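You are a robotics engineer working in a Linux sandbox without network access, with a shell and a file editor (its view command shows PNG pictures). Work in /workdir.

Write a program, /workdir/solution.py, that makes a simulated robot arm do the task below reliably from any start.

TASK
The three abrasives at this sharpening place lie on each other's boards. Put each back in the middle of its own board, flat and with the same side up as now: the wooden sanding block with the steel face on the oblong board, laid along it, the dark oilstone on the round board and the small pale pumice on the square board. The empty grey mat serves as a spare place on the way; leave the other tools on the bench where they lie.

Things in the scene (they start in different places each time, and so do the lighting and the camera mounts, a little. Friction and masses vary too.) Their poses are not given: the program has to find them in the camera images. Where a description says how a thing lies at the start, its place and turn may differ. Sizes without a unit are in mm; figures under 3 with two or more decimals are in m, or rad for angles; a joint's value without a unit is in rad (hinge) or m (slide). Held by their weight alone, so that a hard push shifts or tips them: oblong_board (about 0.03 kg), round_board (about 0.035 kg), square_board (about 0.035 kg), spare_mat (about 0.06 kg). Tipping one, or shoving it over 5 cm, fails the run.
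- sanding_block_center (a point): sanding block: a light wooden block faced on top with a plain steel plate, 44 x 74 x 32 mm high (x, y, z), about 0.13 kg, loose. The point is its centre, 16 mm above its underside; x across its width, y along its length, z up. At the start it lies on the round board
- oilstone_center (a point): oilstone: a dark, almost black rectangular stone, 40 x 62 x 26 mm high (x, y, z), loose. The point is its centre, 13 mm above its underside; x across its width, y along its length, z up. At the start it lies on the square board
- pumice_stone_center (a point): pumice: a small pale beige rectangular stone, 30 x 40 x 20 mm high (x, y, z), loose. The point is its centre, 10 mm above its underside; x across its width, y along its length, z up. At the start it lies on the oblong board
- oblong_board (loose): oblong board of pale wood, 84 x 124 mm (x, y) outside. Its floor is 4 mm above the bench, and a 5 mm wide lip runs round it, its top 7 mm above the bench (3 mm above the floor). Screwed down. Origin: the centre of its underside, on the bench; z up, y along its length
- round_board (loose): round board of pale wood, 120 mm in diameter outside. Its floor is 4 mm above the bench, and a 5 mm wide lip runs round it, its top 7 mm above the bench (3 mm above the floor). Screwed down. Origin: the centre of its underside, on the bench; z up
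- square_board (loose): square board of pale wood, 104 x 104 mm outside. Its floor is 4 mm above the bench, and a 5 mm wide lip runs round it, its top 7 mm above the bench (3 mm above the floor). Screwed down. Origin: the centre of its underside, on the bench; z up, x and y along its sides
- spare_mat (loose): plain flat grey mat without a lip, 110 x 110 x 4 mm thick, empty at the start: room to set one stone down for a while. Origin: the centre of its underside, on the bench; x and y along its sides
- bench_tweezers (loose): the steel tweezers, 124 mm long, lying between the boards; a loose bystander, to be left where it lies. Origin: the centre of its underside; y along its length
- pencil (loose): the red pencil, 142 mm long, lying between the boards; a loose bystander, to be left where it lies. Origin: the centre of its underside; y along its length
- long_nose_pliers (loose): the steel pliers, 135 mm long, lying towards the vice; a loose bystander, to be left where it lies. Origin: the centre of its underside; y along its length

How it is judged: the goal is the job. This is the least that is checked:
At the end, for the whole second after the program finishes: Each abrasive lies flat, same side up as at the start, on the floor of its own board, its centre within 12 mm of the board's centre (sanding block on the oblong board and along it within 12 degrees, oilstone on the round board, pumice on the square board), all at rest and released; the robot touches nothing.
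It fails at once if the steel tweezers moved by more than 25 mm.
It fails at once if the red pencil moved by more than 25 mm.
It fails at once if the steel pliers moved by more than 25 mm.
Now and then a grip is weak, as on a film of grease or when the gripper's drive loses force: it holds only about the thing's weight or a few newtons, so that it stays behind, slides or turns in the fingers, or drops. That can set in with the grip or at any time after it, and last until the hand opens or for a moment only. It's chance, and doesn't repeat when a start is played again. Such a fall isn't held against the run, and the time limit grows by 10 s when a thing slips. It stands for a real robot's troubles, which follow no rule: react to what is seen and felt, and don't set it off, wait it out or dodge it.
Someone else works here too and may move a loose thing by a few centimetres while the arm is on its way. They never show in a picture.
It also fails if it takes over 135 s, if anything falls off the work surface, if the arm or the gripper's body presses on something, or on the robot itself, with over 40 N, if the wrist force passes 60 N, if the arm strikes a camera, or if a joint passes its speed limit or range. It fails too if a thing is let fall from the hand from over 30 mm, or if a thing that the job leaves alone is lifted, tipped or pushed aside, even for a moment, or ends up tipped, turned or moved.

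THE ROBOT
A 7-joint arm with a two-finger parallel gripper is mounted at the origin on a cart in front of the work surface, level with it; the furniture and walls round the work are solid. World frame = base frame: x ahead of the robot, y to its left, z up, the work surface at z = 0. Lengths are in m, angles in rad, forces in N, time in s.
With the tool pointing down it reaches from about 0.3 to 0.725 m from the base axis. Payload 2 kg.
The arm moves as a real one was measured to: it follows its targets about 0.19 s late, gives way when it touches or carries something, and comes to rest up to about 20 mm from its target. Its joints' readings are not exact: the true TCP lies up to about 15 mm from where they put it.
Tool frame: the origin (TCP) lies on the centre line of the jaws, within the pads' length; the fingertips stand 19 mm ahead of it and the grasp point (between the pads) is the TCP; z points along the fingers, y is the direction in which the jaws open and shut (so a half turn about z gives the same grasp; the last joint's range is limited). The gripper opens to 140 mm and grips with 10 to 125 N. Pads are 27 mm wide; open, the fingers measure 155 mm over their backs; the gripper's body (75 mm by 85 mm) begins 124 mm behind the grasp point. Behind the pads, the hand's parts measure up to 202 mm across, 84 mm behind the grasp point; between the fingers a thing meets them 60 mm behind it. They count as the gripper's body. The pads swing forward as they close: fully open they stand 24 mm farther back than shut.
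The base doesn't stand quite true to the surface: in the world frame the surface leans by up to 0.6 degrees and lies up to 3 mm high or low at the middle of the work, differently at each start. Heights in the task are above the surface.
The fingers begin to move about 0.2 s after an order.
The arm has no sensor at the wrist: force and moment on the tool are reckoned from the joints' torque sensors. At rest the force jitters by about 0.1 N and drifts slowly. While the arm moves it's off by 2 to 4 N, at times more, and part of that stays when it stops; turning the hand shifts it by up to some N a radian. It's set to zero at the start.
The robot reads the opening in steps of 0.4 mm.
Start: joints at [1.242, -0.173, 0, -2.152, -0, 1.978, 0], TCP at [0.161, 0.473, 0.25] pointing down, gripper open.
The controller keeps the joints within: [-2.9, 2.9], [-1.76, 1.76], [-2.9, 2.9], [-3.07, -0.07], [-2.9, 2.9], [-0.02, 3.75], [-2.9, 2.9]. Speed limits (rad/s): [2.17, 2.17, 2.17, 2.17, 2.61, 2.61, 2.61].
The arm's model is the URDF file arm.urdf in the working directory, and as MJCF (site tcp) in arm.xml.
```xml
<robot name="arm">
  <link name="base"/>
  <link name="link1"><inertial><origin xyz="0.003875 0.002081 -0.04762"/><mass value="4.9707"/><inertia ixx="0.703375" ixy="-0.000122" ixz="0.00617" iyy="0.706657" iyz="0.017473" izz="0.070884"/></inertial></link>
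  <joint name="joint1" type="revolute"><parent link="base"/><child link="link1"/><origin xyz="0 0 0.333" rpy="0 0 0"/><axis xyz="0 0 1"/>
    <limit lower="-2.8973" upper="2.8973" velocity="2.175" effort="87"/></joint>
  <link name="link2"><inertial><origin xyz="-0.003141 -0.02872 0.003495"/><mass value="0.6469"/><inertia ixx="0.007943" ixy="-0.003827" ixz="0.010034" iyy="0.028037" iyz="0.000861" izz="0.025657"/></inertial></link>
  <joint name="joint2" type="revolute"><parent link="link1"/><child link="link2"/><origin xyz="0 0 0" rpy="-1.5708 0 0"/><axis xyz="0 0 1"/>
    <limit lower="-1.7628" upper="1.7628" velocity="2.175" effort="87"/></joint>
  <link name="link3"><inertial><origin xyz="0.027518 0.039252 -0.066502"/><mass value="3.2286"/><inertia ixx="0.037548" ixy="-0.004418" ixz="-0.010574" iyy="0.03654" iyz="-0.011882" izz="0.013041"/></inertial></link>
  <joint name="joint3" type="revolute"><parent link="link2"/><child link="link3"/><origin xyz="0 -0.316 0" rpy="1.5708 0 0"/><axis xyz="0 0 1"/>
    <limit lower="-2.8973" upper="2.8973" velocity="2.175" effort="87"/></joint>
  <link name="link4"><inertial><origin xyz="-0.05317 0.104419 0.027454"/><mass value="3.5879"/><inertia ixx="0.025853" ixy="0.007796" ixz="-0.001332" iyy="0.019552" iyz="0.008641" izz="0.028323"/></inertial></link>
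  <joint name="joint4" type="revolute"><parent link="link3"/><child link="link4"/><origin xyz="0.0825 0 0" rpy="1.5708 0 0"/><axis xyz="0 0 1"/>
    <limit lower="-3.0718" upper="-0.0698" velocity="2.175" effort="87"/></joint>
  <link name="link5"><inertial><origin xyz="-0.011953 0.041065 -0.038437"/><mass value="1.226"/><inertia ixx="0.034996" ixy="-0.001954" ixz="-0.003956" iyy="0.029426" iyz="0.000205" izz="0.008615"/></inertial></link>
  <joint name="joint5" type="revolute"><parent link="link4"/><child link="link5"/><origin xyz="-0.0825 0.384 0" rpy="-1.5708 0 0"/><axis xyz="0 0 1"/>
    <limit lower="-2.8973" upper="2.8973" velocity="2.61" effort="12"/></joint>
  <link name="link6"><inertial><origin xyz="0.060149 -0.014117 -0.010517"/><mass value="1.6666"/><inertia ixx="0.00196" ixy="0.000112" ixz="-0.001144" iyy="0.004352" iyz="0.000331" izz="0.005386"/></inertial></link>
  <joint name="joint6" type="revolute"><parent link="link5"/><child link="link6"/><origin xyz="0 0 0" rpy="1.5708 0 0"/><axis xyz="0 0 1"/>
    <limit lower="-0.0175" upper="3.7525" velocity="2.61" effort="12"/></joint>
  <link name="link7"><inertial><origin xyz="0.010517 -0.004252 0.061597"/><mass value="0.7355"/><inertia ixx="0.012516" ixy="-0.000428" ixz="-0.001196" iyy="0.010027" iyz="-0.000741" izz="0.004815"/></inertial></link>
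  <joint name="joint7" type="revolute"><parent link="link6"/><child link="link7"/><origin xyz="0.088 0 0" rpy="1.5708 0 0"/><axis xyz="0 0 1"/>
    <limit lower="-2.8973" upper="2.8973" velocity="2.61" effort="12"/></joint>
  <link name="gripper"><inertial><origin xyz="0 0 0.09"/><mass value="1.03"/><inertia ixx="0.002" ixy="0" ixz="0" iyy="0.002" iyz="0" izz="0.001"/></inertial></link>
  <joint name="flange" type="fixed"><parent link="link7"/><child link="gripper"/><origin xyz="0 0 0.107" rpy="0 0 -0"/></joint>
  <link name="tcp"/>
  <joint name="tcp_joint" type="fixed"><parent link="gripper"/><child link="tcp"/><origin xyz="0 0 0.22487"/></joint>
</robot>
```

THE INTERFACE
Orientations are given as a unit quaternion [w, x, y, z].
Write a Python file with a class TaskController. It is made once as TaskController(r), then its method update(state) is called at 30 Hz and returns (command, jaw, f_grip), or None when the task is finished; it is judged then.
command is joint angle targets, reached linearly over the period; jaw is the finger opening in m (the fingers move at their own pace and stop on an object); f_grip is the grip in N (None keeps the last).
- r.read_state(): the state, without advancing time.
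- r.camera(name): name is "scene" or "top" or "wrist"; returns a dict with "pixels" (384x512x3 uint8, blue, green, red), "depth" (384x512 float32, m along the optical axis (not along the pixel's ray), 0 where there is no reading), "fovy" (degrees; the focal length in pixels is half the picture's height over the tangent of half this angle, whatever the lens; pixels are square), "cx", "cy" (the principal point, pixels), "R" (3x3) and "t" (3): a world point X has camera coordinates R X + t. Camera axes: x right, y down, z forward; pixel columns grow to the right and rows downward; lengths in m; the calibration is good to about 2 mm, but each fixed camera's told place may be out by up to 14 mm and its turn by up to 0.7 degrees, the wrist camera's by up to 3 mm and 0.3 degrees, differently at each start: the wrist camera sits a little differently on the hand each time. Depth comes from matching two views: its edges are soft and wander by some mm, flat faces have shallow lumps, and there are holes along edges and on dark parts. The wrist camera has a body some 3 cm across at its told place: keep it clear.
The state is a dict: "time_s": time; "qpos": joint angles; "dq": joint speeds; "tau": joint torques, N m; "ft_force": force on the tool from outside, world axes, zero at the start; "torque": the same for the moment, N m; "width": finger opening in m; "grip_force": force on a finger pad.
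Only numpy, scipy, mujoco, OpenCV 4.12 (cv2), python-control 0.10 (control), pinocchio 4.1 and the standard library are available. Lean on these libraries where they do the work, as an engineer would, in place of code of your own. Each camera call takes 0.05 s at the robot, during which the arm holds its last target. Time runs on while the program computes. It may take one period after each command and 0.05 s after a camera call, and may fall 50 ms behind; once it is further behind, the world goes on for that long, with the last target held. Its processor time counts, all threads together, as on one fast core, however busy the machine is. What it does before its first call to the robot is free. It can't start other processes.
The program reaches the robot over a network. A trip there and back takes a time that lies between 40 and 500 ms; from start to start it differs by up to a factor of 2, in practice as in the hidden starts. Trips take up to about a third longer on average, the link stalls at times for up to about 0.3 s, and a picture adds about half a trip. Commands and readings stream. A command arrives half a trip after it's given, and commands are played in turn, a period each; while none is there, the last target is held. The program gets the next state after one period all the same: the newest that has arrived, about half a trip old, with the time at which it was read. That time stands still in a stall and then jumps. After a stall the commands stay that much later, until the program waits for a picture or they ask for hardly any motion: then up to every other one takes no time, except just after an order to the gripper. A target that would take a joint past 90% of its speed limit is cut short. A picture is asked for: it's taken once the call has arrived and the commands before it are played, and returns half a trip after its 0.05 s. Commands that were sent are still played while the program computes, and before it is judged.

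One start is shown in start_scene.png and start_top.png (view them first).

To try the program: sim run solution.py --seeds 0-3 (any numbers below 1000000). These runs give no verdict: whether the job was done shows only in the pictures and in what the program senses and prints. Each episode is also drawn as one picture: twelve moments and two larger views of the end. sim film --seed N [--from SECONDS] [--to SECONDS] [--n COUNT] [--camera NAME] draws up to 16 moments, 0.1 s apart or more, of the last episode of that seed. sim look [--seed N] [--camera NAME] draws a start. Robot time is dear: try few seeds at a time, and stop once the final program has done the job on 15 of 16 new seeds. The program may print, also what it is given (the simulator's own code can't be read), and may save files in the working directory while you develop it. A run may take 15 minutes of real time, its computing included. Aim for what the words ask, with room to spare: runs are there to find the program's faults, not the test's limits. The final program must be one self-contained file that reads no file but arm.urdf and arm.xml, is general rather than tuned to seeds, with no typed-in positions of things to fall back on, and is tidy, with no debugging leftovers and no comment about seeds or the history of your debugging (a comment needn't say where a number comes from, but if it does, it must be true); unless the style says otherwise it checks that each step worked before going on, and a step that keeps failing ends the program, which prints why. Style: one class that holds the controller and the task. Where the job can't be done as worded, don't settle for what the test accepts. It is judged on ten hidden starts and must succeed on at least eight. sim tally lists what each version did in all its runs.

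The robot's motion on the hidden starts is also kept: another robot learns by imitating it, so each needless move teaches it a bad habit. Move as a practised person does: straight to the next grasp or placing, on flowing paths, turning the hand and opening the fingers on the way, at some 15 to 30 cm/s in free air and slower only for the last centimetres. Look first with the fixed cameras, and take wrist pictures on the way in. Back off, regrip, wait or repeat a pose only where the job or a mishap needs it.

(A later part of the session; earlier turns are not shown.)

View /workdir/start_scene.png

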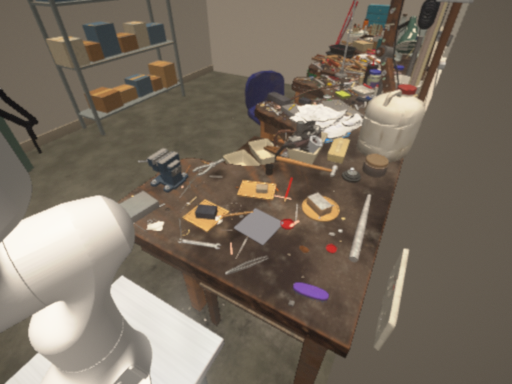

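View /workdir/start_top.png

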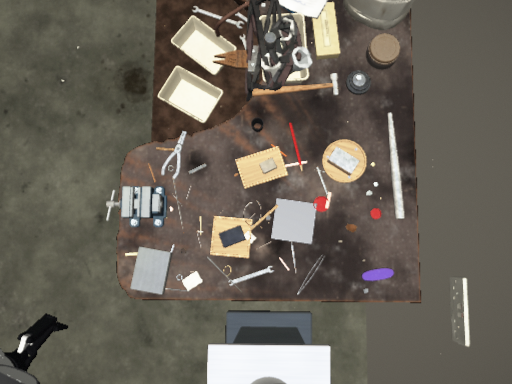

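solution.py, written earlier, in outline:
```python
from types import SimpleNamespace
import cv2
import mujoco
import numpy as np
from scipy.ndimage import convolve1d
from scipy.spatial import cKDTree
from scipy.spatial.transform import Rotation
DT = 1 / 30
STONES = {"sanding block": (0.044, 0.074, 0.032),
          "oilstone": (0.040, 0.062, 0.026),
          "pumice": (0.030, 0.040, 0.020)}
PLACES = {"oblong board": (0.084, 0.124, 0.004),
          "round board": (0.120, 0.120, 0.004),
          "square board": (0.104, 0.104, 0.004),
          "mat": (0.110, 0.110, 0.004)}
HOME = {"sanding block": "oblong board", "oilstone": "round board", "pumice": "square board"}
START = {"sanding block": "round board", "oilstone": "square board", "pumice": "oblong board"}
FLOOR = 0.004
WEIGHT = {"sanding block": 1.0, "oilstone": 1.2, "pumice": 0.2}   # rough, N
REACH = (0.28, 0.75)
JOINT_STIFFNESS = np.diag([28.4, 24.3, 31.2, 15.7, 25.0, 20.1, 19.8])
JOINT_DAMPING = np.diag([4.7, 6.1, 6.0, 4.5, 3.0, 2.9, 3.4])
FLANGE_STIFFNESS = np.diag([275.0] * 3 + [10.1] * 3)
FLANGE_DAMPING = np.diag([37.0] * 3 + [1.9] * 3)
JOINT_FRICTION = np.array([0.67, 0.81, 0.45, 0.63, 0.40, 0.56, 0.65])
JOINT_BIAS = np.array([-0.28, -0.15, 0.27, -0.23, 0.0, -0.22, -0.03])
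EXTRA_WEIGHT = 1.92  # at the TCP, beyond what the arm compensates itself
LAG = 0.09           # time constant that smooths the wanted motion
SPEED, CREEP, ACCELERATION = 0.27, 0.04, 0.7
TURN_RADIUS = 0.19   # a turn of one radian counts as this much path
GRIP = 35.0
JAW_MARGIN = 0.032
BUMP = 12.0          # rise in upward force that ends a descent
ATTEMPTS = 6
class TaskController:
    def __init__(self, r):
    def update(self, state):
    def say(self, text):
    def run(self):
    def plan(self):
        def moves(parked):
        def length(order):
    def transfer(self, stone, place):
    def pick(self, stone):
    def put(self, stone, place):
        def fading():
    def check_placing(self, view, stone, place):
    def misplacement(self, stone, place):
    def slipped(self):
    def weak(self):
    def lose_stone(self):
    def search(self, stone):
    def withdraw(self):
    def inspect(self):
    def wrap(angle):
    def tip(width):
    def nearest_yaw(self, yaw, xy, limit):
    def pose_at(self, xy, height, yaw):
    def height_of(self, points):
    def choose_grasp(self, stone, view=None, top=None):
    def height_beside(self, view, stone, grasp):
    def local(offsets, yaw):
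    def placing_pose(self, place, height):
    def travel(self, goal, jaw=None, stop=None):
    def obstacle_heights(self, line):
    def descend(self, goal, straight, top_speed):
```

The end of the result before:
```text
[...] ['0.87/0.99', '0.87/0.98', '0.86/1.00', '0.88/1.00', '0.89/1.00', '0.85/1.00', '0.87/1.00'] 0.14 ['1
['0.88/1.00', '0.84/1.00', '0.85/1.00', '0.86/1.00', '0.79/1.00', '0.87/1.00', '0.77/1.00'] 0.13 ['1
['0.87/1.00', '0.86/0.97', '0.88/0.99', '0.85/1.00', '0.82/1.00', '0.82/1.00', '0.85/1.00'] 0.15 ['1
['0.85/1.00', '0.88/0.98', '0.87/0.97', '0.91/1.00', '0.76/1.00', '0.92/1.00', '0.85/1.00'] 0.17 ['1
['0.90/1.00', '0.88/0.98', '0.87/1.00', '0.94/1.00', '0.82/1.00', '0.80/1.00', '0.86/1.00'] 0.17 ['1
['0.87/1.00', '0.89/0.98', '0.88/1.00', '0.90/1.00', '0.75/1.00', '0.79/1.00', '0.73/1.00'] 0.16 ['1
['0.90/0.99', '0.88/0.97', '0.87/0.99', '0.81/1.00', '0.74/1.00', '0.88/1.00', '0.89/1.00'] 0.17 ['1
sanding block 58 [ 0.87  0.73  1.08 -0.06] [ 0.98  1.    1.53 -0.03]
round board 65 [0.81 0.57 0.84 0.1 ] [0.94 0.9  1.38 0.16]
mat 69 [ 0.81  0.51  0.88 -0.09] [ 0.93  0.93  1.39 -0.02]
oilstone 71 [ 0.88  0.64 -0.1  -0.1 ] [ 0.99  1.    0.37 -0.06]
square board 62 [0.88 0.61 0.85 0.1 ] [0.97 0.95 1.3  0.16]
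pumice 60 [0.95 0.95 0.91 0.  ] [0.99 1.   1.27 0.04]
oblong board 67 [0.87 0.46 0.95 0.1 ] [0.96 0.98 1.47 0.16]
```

```bash
cd /workdir; sim run solution.py --seeds 100-107 > f1.txt; grep -v drawn f1.txt | cut -c1-130 | sed 's/(forces smoothed.*limit)//'
```

```text
seed 100: ran (33.05 s, 0.24 s of it while the program computed)
  peaks : {'wrist_N': 9.0, 'joint_speed': 0.49}
  printed:
    [  8.3 s] oilstone on the mat: 2.2 mm from the middle, turned 0.0 deg, leaning 0.1 deg
    [ 15.6 s] pumice on the square board: 2.2 mm from the middle, turned 0.0 deg, leaning 0.2 deg
    [ 23.3 s] sanding block on the oblong board: 2.2 mm from the middle, turned 1.5 deg, leaning 0.1 deg
    [ 30.4 s] oilstone on the round board: 2.8 mm from the middle, turned 0.0 deg, leaning 0.1 deg
    [ 31.6 s] the top camera sees the sanding block 1 mm from the middle
    [ 31.6 s] the top camera sees the pumice 4 mm from the middle
    [ 31.6 s] all three abrasives lie on their own boards
seed 101: ran (33.33 s, 0.32 s of it while the program computed)
  peaks : {'wrist_N': 10.18, 'joint_speed': 0.49}
  printed:
    [  9.8 s] sanding block on the mat: 2.2 mm from the middle, turned 0.0 deg, leaning 0.1 deg
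    [ 16.5 s] oilstone on the round board: 2.2 mm from the middle, turned 0.0 deg, leaning 0.2 deg
    [ 23.7 s] pumice on the square board: 3.0 mm from the middle, turned 0.0 deg, leaning 0.2 deg
    [ 30.6 s] sanding block on the oblong board: 3.2 mm from the middle, turned 1.5 deg, leaning 0.0 deg
    [ 31.9 s] the top camera sees the oilstone 2 mm from the middle
    [ 31.9 s] the top camera sees the pumice 5 mm from the middle
    [ 31.9 s] all three abrasives lie on their own boards
seed 102: ran (33.42 s, 0.28 s of it while the program computed)
  peaks : {'wrist_N': 9.36, 'joint_speed': 0.5}
  printed:
    [  9.0 s] oilstone on the mat: 2.0 mm from the middle, turned 0.0 deg, leaning 0.2 deg
    [ 16.1 s] pumice on the square board: 2.0 mm from the middle, turned 0.0 deg, leaning 0.4 deg
    [ 23.5 s] sanding block on the oblong board: 2.0 mm from the middle, turned 1.5 deg, leaning 0.0 deg
    [ 30.2 s] oilstone on the round board: 2.2 mm from the middle, turned 0.0 deg, leaning 0.1 deg
    [ 31.5 s] the top camera sees the sanding block 2 mm from the middle
    [ 32.0 s] the scene camera sees the pumice 2 mm from the middle
    [ 32.0 s] all three abrasives lie on their own boards
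seed 103: ran (32.17 s, 0.26 s of it while the program computed)
  peaks : {'wrist_N': 8.28, 'joint_speed': 0.46}
  printed:
    [  8.6 s] pumice on the mat: 1.4 mm from the middle, turned 0.0 deg, leaning 0.6 deg
    [ 15.5 s] sanding block on the oblong board: 2.2 mm from the middle, turned 0.0 deg, leaning 0.0 deg
    [ 22.8 s] oilstone on the round board: 1.0 mm from the middle, turned 0.0 deg, leaning 0.0 deg
    [ 29.3 s] pumice on the square board: 2.8 mm from the middle, turned 0.0 deg, leaning 0.4 deg
    [ 30.4 s] the top camera sees the oilstone 2 mm from the middle
    [ 30.8 s] the scene camera sees the sanding block 0 mm from the middle
    [ 30.8 s] all three abrasives lie on their own boards
seed 104: ran (34.62 s, 0.26 s of it while the program computed)
  peaks : {'wrist_N': 9.91, 'joint_speed': 0.57}
  printed:
    [  8.2 s] oilstone on the mat: 3.2 mm from the middle, turned 0.0 deg, leaning 0.1 deg
    [ 15.3 s] pumice on the square board: 0.0 mm from the middle, turned 0.0 deg, leaning 0.1 deg
    [ 23.5 s] sanding block on the oblong board: 3.2 mm from the middle, turned 1.5 deg, leaning 0.1 deg
    [ 32.0 s] oilstone on the round board: 4.0 mm from the middle, turned 0.0 deg, leaning 0.1 deg
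    [ 33.2 s] the top camera sees the sanding block 2 mm from the middle
    [ 33.2 s] the top camera sees the pumice 4 mm from the middle
    [ 33.2 s] all three abrasives lie on their own boards
seed 105: ran (39.84 s, 0.2 s of it while the program computed)
  peaks : {'wrist_N': 8.11, 'joint_speed': 0.52}
  printed:
    [  9.1 s] sanding block on the mat: 3.2 mm from the middle, turned 0.0 deg, leaning 0.1 deg
    [ 16.9 s] oilstone on the round board: 1.0 mm from the middle, turned 0.0 deg, leaning 0.2 deg
    [ 25.0 s] pumice on the square board: 2.2 mm from the middle, turned 0.0 deg, leaning 0.3 deg
    [ 30.7 s] sanding block: slipped from the hand
    [ 37.1 s] sanding block on the oblong board: 4.5 mm from the middle, turned 0.0 deg, leaning 0.1 deg
    [ 38.4 s] the top camera sees the oilstone 3 mm from the middle
    [ 38.4 s] the top camera sees the pumice 1 mm from the middle
    [ 38.4 s] all three abrasives lie on their own boards
seed 106: ran (31.63 s, 0.2 s of it while the program computed)
  peaks : {'wrist_N': 8.45, 'joint_speed': 0.44}
  printed:
    [  9.0 s] sanding block on the mat: 5.0 mm from the middle, turned 0.0 deg, leaning 0.1 deg
    [ 14.9 s] oilstone on the round board: 4.2 mm from the middle, turned 0.0 deg, leaning 0.2 deg
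    [ 21.9 s] pumice on the square board: 3.2 mm from the middle, turned 0.0 deg, leaning 0.4 deg
    [ 29.0 s] sanding block on the oblong board: 1.4 mm from the middle, turned 0.0 deg, leaning 0.1 deg
    [ 30.0 s] the top camera sees the pumice 4 mm from the middle
    [ 30.2 s] the scene camera sees the oilstone 4 mm from the middle
    [ 30.2 s] all three abrasives lie on their own boards
seed 107: ran (30.25 s, 0.28 s of it while the program computed)
  peaks : {'wrist_N': 7.17, 'joint_speed': 0.5}
  printed:
    [  8.3 s] sanding block on the mat: 2.2 mm from the middle, turned 0.0 deg, leaning 0.1 deg
    [ 14.4 s] oilstone on the round board: 1.4 mm from the middle, turned 0.0 deg, leaning 0.1 deg
    [ 20.9 s] pumice on the square board: 3.0 mm from the middle, turned 0.0 deg, leaning 0.1 deg
    [ 27.8 s] sanding block on the oblong board: 1.4 mm from the middle, turned 0.0 deg, leaning 0.1 deg
    [ 28.9 s] the top camera sees the oilstone 1 mm from the middle
    [ 28.9 s] the top camera sees the pumice 3 mm from the middle
    [ 28.9 s] all three abrasives lie on their own boards
8 run
```

```bash
cd /workdir; sim run solution.py --seeds 108-115 > f2.txt; grep -v drawn f2.txt | cut -c1-130 | sed 's/(forces smoothed.*limit)//'; python3 - <<'E'
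import cv2,glob,numpy as np,re
fs=re.findall(r'picture: (\S+)',open('f1.txt').read()+open('f2.txt').read())
ims=[cv2.resize(cv2.imread(f)[675+110:675+350,600+130:600+470],None,fx=1.45,fy=1.45) for f in fs]
print(len(ims))
while len(ims)%4: ims.append(ims[0]*0)
cv2.imwrite('v.png',np.vstack([np.hstack(ims[i:i+4]) for i in range(0,len(ims),4)]))
E
```

View /workdir/v.png

```text
seed 108: ran (33.86 s, 0.19 s of it while the program computed)
  peaks : {'wrist_N': 6.35, 'joint_speed': 0.51}
  printed:
    [  8.8 s] pumice on the mat: 4.5 mm from the middle, turned 0.0 deg, leaning 0.1 deg
    [ 16.8 s] sanding block on the oblong board: 2.2 mm from the middle, turned 3.0 deg, leaning 0.1 deg
    [ 24.3 s] oilstone on the round board: 4.1 mm from the middle, turned 0.0 deg, leaning 0.1 deg
    [ 30.8 s] pumice on the square board: 5.4 mm from the middle, turned 0.0 deg, leaning 0.2 deg
    [ 32.0 s] the top camera sees the oilstone 4 mm from the middle
    [ 32.4 s] the scene camera sees the sanding block 1 mm from the middle
    [ 32.4 s] all three abrasives lie on their own boards
seed 109: ran (30.7 s, 0.2 s of it while the program computed)
  peaks : {'wrist_N': 10.62, 'joint_speed': 0.48}
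  printed:
    [  7.4 s] sanding block on the mat: 3.6 mm from the middle, turned 0.0 deg, leaning 0.1 deg
    [ 14.2 s] oilstone on the round board: 2.2 mm from the middle, turned 0.0 deg, leaning 0.1 deg
    [ 21.2 s] pumice on the square board: 3.0 mm from the middle, turned 0.0 deg, leaning 0.3 deg
    [ 28.3 s] sanding block on the oblong board: 1.0 mm from the middle, turned 1.5 deg, leaning 0.0 deg
    [ 29.3 s] the top camera sees the oilstone 2 mm from the middle
    [ 29.3 s] the top camera sees the pumice 5 mm from the middle
    [ 29.3 s] all three abrasives lie on their own boards
seed 110: ran (34.23 s, 0.21 s of it while the program computed)
  peaks : {'wrist_N': 8.48, 'joint_speed': 0.56}
  printed:
    [  8.6 s] sanding block on the mat: 2.8 mm from the middle, turned 0.0 deg, leaning 0.0 deg
    [ 16.6 s] oilstone on the round board: 4.2 mm from the middle, turned 0.0 deg, leaning 0.2 deg
    [ 23.0 s] pumice on the square board: 4.2 mm from the middle, turned 0.0 deg, leaning 0.1 deg
    [ 31.3 s] sanding block on the oblong board: 5.0 mm from the middle, turned 1.5 deg, leaning 0.0 deg
    [ 32.5 s] the top camera sees the oilstone 2 mm from the middle
    [ 32.8 s] the scene camera sees the pumice 3 mm from the middle
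    [ 32.8 s] all three abrasives lie on their own boards
seed 111: ran (35.53 s, 0.28 s of it while the program computed)
  peaks : {'wrist_N': 6.87, 'joint_speed': 0.51}
  printed:
    [  9.1 s] oilstone on the mat: 3.2 mm from the middle, turned 0.0 deg, leaning 0.1 deg
    [ 16.4 s] pumice on the square board: 2.0 mm from the middle, turned 0.0 deg, leaning 0.3 deg
    [ 24.1 s] sanding block on the oblong board: 3.2 mm from the middle, turned 1.5 deg, leaning 0.0 deg
    [ 32.4 s] oilstone on the round board: 4.1 mm from the middle, turned 0.0 deg, leaning 0.1 deg
    [ 33.6 s] the top camera sees the sanding block 4 mm from the middle
    [ 34.1 s] the scene camera sees the pumice 4 mm from the middle
    [ 34.1 s] all three abrasives lie on their own boards
seed 112: ran (30.67 s, 0.28 s of it while the program computed)
  peaks : {'wrist_N': 8.28, 'joint_speed': 0.35}
  printed:
    [  8.4 s] oilstone on the mat: 4.1 mm from the middle, turned 0.0 deg, leaning 0.1 deg
    [ 14.8 s] pumice on the square board: 5.0 mm from the middle, turned 0.0 deg, leaning 0.4 deg
    [ 21.4 s] sanding block on the oblong board: 1.0 mm from the middle, turned 1.5 deg, leaning 0.0 deg
    [ 27.8 s] oilstone on the round board: 2.2 mm from the middle, turned 0.0 deg, leaning 0.1 deg
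    [ 28.9 s] the top camera sees the sanding block 2 mm from the middle
    [ 29.3 s] the scene camera sees the pumice 4 mm from the middle
    [ 29.3 s] all three abrasives lie on their own boards
seed 113: ran (32.64 s, 0.19 s of it while the program computed)
  peaks : {'wrist_N': 8.85, 'joint_speed': 0.56}
  printed:
    [  8.7 s] sanding block on the mat: 2.2 mm from the middle, turned 0.0 deg, leaning 0.0 deg
    [ 15.8 s] oilstone on the round board: 3.0 mm from the middle, turned 0.0 deg, leaning 0.0 deg
    [ 22.9 s] pumice on the square board: 6.1 mm from the middle, turned 0.0 deg, leaning 0.2 deg
    [ 30.0 s] sanding block on the oblong board: 2.8 mm from the middle, turned 1.5 deg, leaning 0.1 deg
    [ 31.2 s] the top camera sees the oilstone 2 mm from the middle
    [ 31.2 s] the top camera sees the pumice 5 mm from the middle
    [ 31.2 s] all three abrasives lie on their own boards
seed 114: ran (39.43 s, 0.32 s of it while the program computed)
  peaks : {'wrist_N': 8.83, 'joint_speed': 0.56}
  printed:
    [  6.9 s] sanding block: slipped from the hand
    [ 13.5 s] sanding block on the mat: 3.2 mm from the middle, turned 0.0 deg, leaning 0.2 deg
    [ 21.8 s] oilstone on the round board: 3.2 mm from the middle, turned 0.0 deg, leaning 0.0 deg
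    [ 29.5 s] pumice on the square board: 6.4 mm from the middle, turned 0.0 deg, leaning 0.4 deg
    [ 36.7 s] sanding block on the oblong board: 3.2 mm from the middle, turned 1.5 deg, leaning 0.2 deg
    [ 37.9 s] the top camera sees the oilstone 4 mm from the middle
    [ 37.9 s] the top camera sees the pumice 8 mm from the middle
    [ 37.9 s] all three abrasives lie on their own boards
seed 115: ran (40.73 s, 0.43 s of it while the program computed)
  peaks : {'wrist_N': 6.86, 'joint_speed': 0.57}
  printed:
    [  7.2 s] pumice: slipped from the hand
    [ 13.1 s] pumice on the mat: 5.0 mm from the middle, turned 0.0 deg, leaning 0.0 deg
    [ 18.0 s] sanding block: slipped from the hand
    [ 24.0 s] sanding block on the oblong board: 3.0 mm from the middle, turned 1.5 deg, leaning 0.0 deg
    [ 30.5 s] oilstone on the round board: 0.0 mm from the middle, turned 0.0 deg, leaning 0.0 deg
    [ 37.9 s] pumice on the square board: 2.8 mm from the middle, turned 0.0 deg, leaning 0.1 deg
    [ 39.3 s] the scene camera sees the sanding block 3 mm from the middle
    [ 39.3 s] the scene camera sees the oilstone 1 mm from the middle
    [ 39.3 s] all three abrasives lie on their own boards
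8 run
16
```

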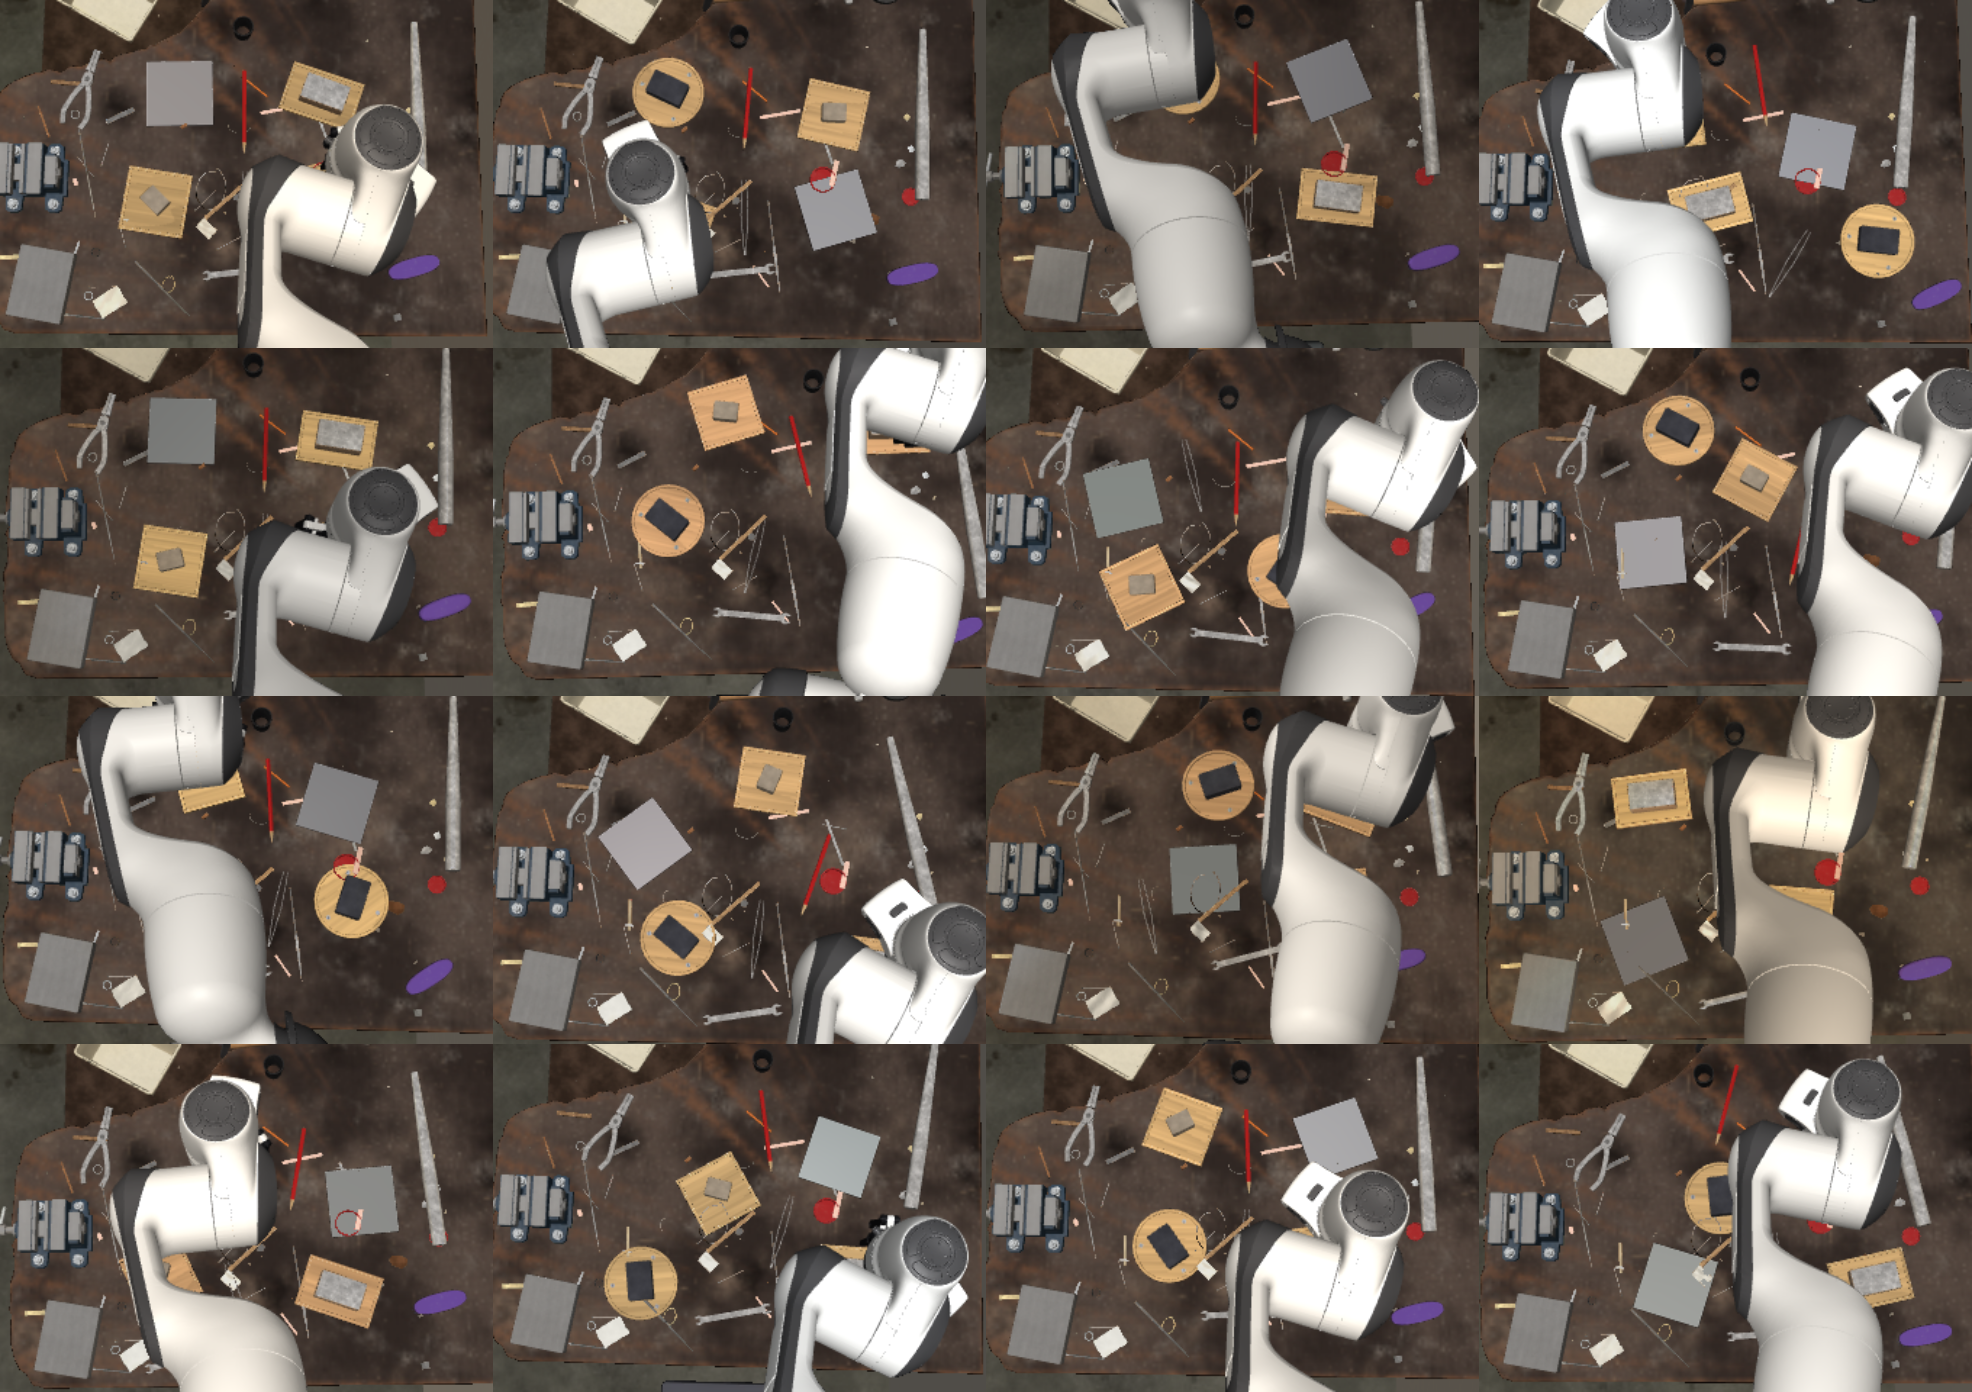

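```bash
cd /workdir; sim film --seed 105 --from 28.8 --to 32.5 --n 8 --camera wrist; sim film --seed 114 --from 5 --to 8.7 --n 8 --camera wrist; sim film --seed 115 --from 5.3 --to 9 --n 8 --camera wrist;  sim film --seed 115 --from 16.2 --to 19.9 --n 8 --camera wrist; sim tally; python3 - <<'E'
import cv2,glob,os,numpy as np
fs=sorted(glob.glob('pics/*.png'),key=os.path.getmtime)[-4:]; print(fs)
cv2.imwrite('v.png',np.vstack([cv2.imread(f) for f in fs]))
E
python3 -m pyflakes solution.py 2>&1 | head -3; grep -n -i "seed\|debug" solution.py
```

View /workdir/v.png

```text
picture: /workdir/pics/part_0_105.png
picture: /workdir/pics/part_1_114.png
picture: /workdir/pics/part_2_115.png
picture: /workdir/pics/part_3_115.png
version 1, grab.py: 18 runs, on seeds 0-17; peak wrist force 0 N, highest fall 0 mm, largest shift of a thing to be left alone 0 mm
version 2, probe.py: 2 runs, on seeds 1-2; peak wrist force 2 N, highest fall 0 mm, largest shift of a thing to be left alone 0 mm
version 3, dev.py: 2 runs, on seeds 0-1; peak wrist force 17 N, highest fall 0 mm, largest shift of a thing to be left alone 2 mm
version 4, dev.py: 8 runs, on seeds 2-9; peak wrist force 11 N, highest fall 0 mm, largest shift of a thing to be left alone 1 mm
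version 5, dev.py: 3 runs, on seeds 10-12; peak wrist force 8 N, highest fall 0 mm, largest shift of a thing to be left alone 0 mm
version 6, dev.py: 4 runs, on seeds 13-16; peak wrist force 30 N, highest fall 64 mm, largest shift of a thing to be left alone 29 mm
version 7, dev.py: 2 runs, on seeds 17-18; peak wrist force 12 N, highest fall 8 mm, largest shift of a thing to be left alone 2 mm
version 8, dev.py: 1 runs, on seeds 18; peak wrist force 6 N, highest fall 0 mm, largest shift of a thing to be left alone 0 mm
version 9, solution.py as it stands: 16 runs, on seeds 100-115; peak wrist force 11 N, highest fall 0 mm, largest shift of a thing to be left alone 2 mm
['pics/part_0_105.png', 'pics/part_1_114.png', 'pics/part_2_115.png', 'pics/part_3_115.png']
```

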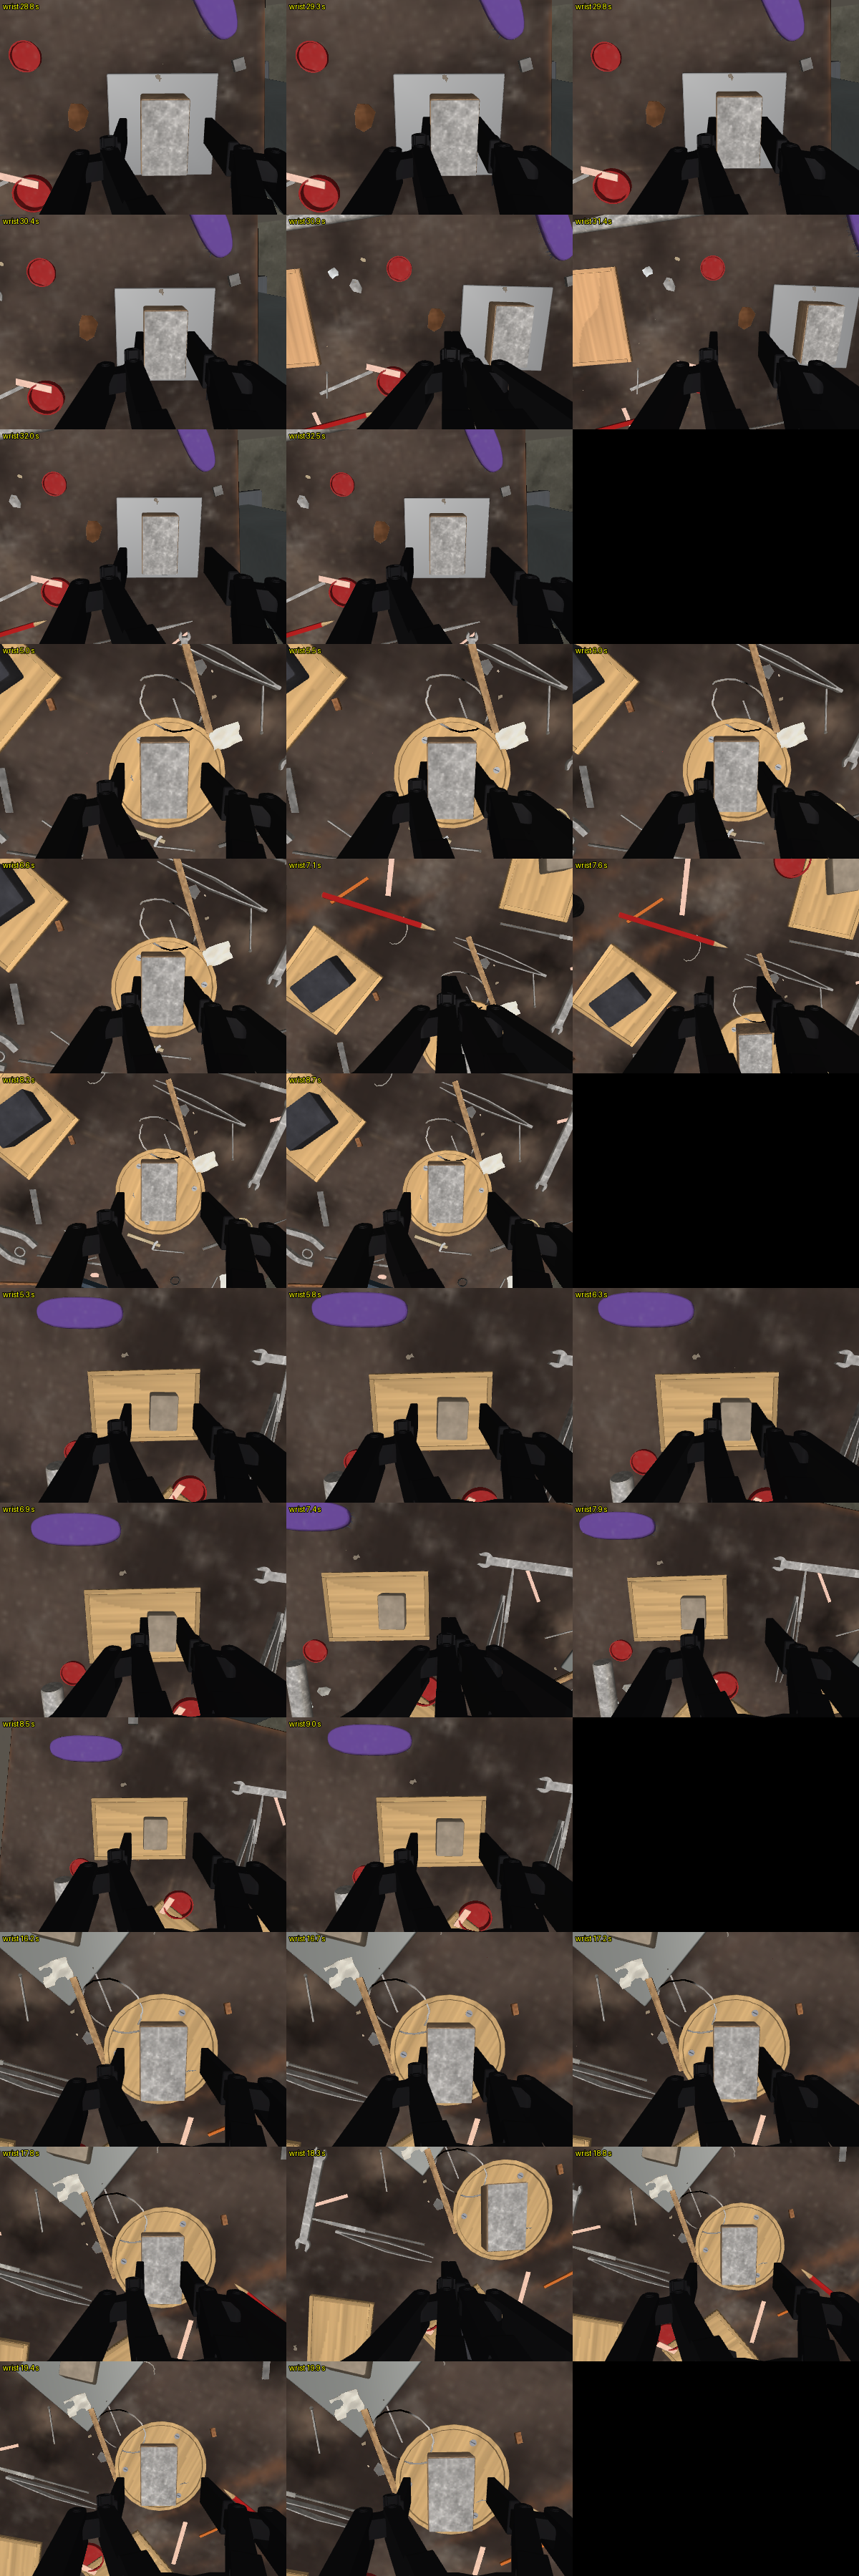

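```bash
cd /workdir; python3 - <<'E'
import pickle,cv2,numpy as np
rows=[]
for i in ('1799223368800813480','1799223368184533207','1799223368202558346','1799223368184637797'):
    log,pics=pickle.load(open(f'data/r_{i}.pkl','rb')); t=[p[2]['pixels'][100:300,130:430] for p in pics if p[1]=='top']
    rows.append(cv2.resize(np.hstack([t[0],t[-1],cv2.absdiff(t[0],t[-1])]),None,fx=2,fy=2))
cv2.imwrite('v.png',np.vstack(rows))
E
```

View /workdir/v.png

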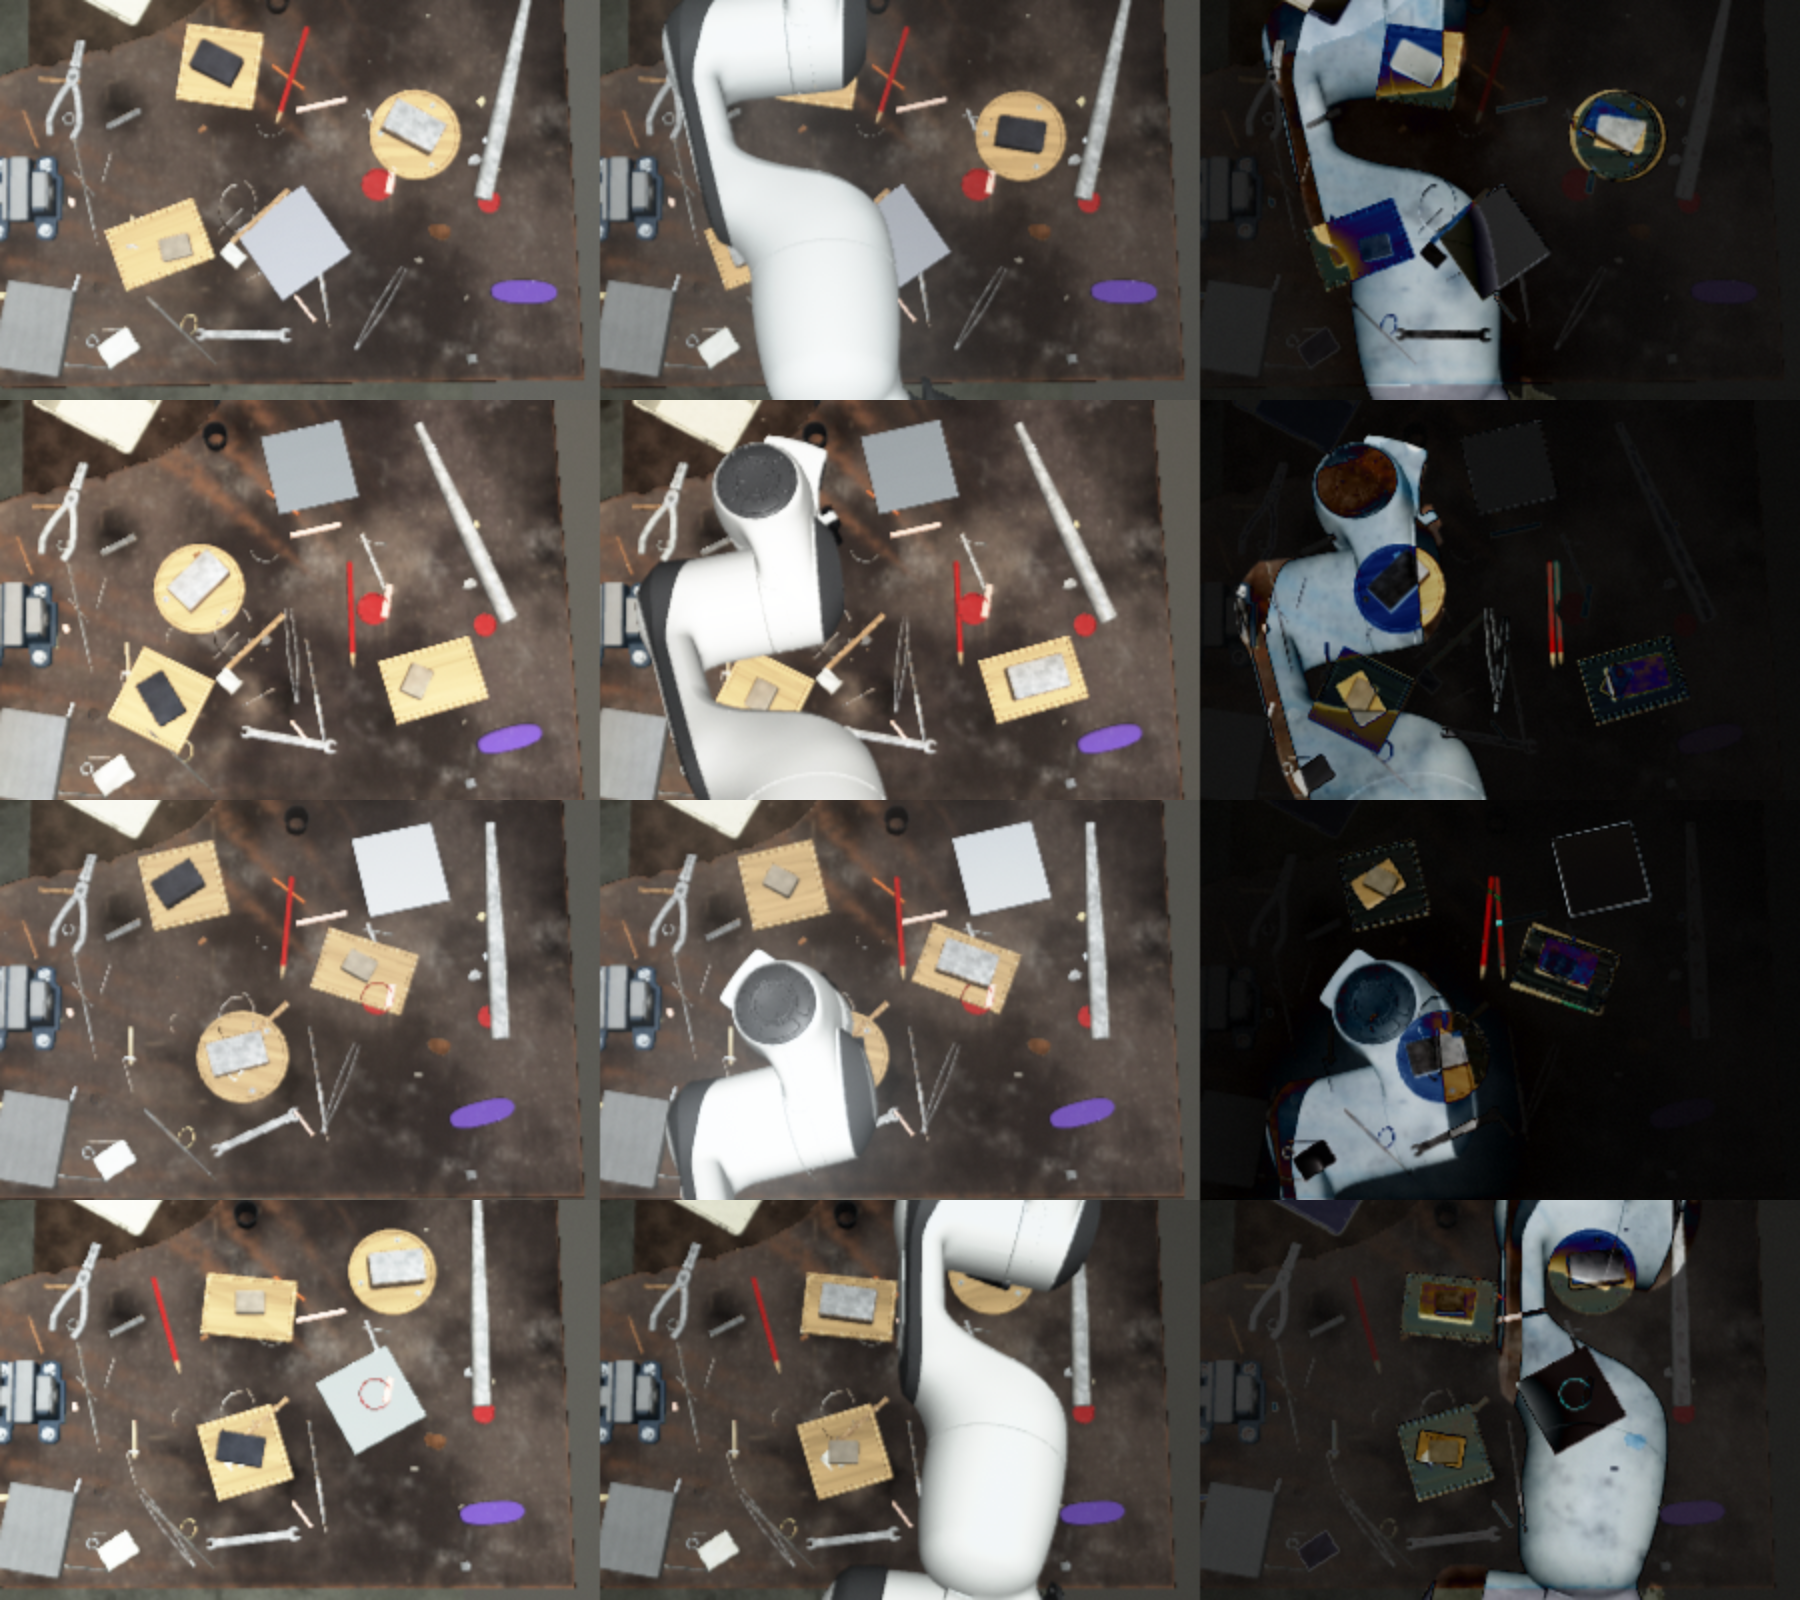

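```bash
cd /workdir; cat > t5.py <<'E'
import pickle,numpy as np,cv2
from solution import *
class R:
    def camera(s,n): return s.x
    def read_state(s): return {}
r=R(); c=TaskController(r)
for i in ('1799223368184533207','1799223368202558346'):
    log,pics=pickle.load(open(f'data/r_{i}.pkl','rb'))
    for k,n,x,b in pics[2:]:
        if n!='wrist': continue
        r.x=x; v=c.look(n); p=x['pixels'].astype(int); m=((p[...,2]>150)&(p[...,1]<60)&(v.height>.0045)&(v.height<.012)).astype('u1'); m=cv2.morphologyEx(m,cv2.MORPH_OPEN,np.ones((5,5)))
        P=v.points[m>0][:,:2]; th,held,pose=pickle.loads(b)
        if len(P)>500 and np.ptp(P[:,0])>.06:
            a=np.polyfit(P[:,0]-np.float32(.6 if i[-1]=='6' else .5),P[:,1],1); print(round(log[k-1][0]['time_s'],1),'held' if held else '-','z%.0f'%(pose[2]*1e3),'pencil y %.0f ang %.1f'%(a[1]*1e3,np.degrees(a[0])))
    print()
E
python3 t5.py
```

```text
30.3 held z66 pencil y -128 ang 0.5
31.6 - z101 pencil y -129 ang 0.4
34.7 held z65 pencil y -128 ang -3.4

3.4 - z98 pencil y -21 ang -6.2
8.1 - z105 pencil y -46 ang 3.9
15.1 - z87 pencil y -48 ang 2.9
18.3 - z103 pencil y -49 ang 3.1
25.1 - z83 pencil y -41 ang 3.0
29.4 - z100 pencil y -47 ang 3.5
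32.3 held z63 pencil y -48 ang 3.5
40.0 - z100 pencil y -47 ang 3.0
46.2 - z100 pencil y -45 ang 3.3
```

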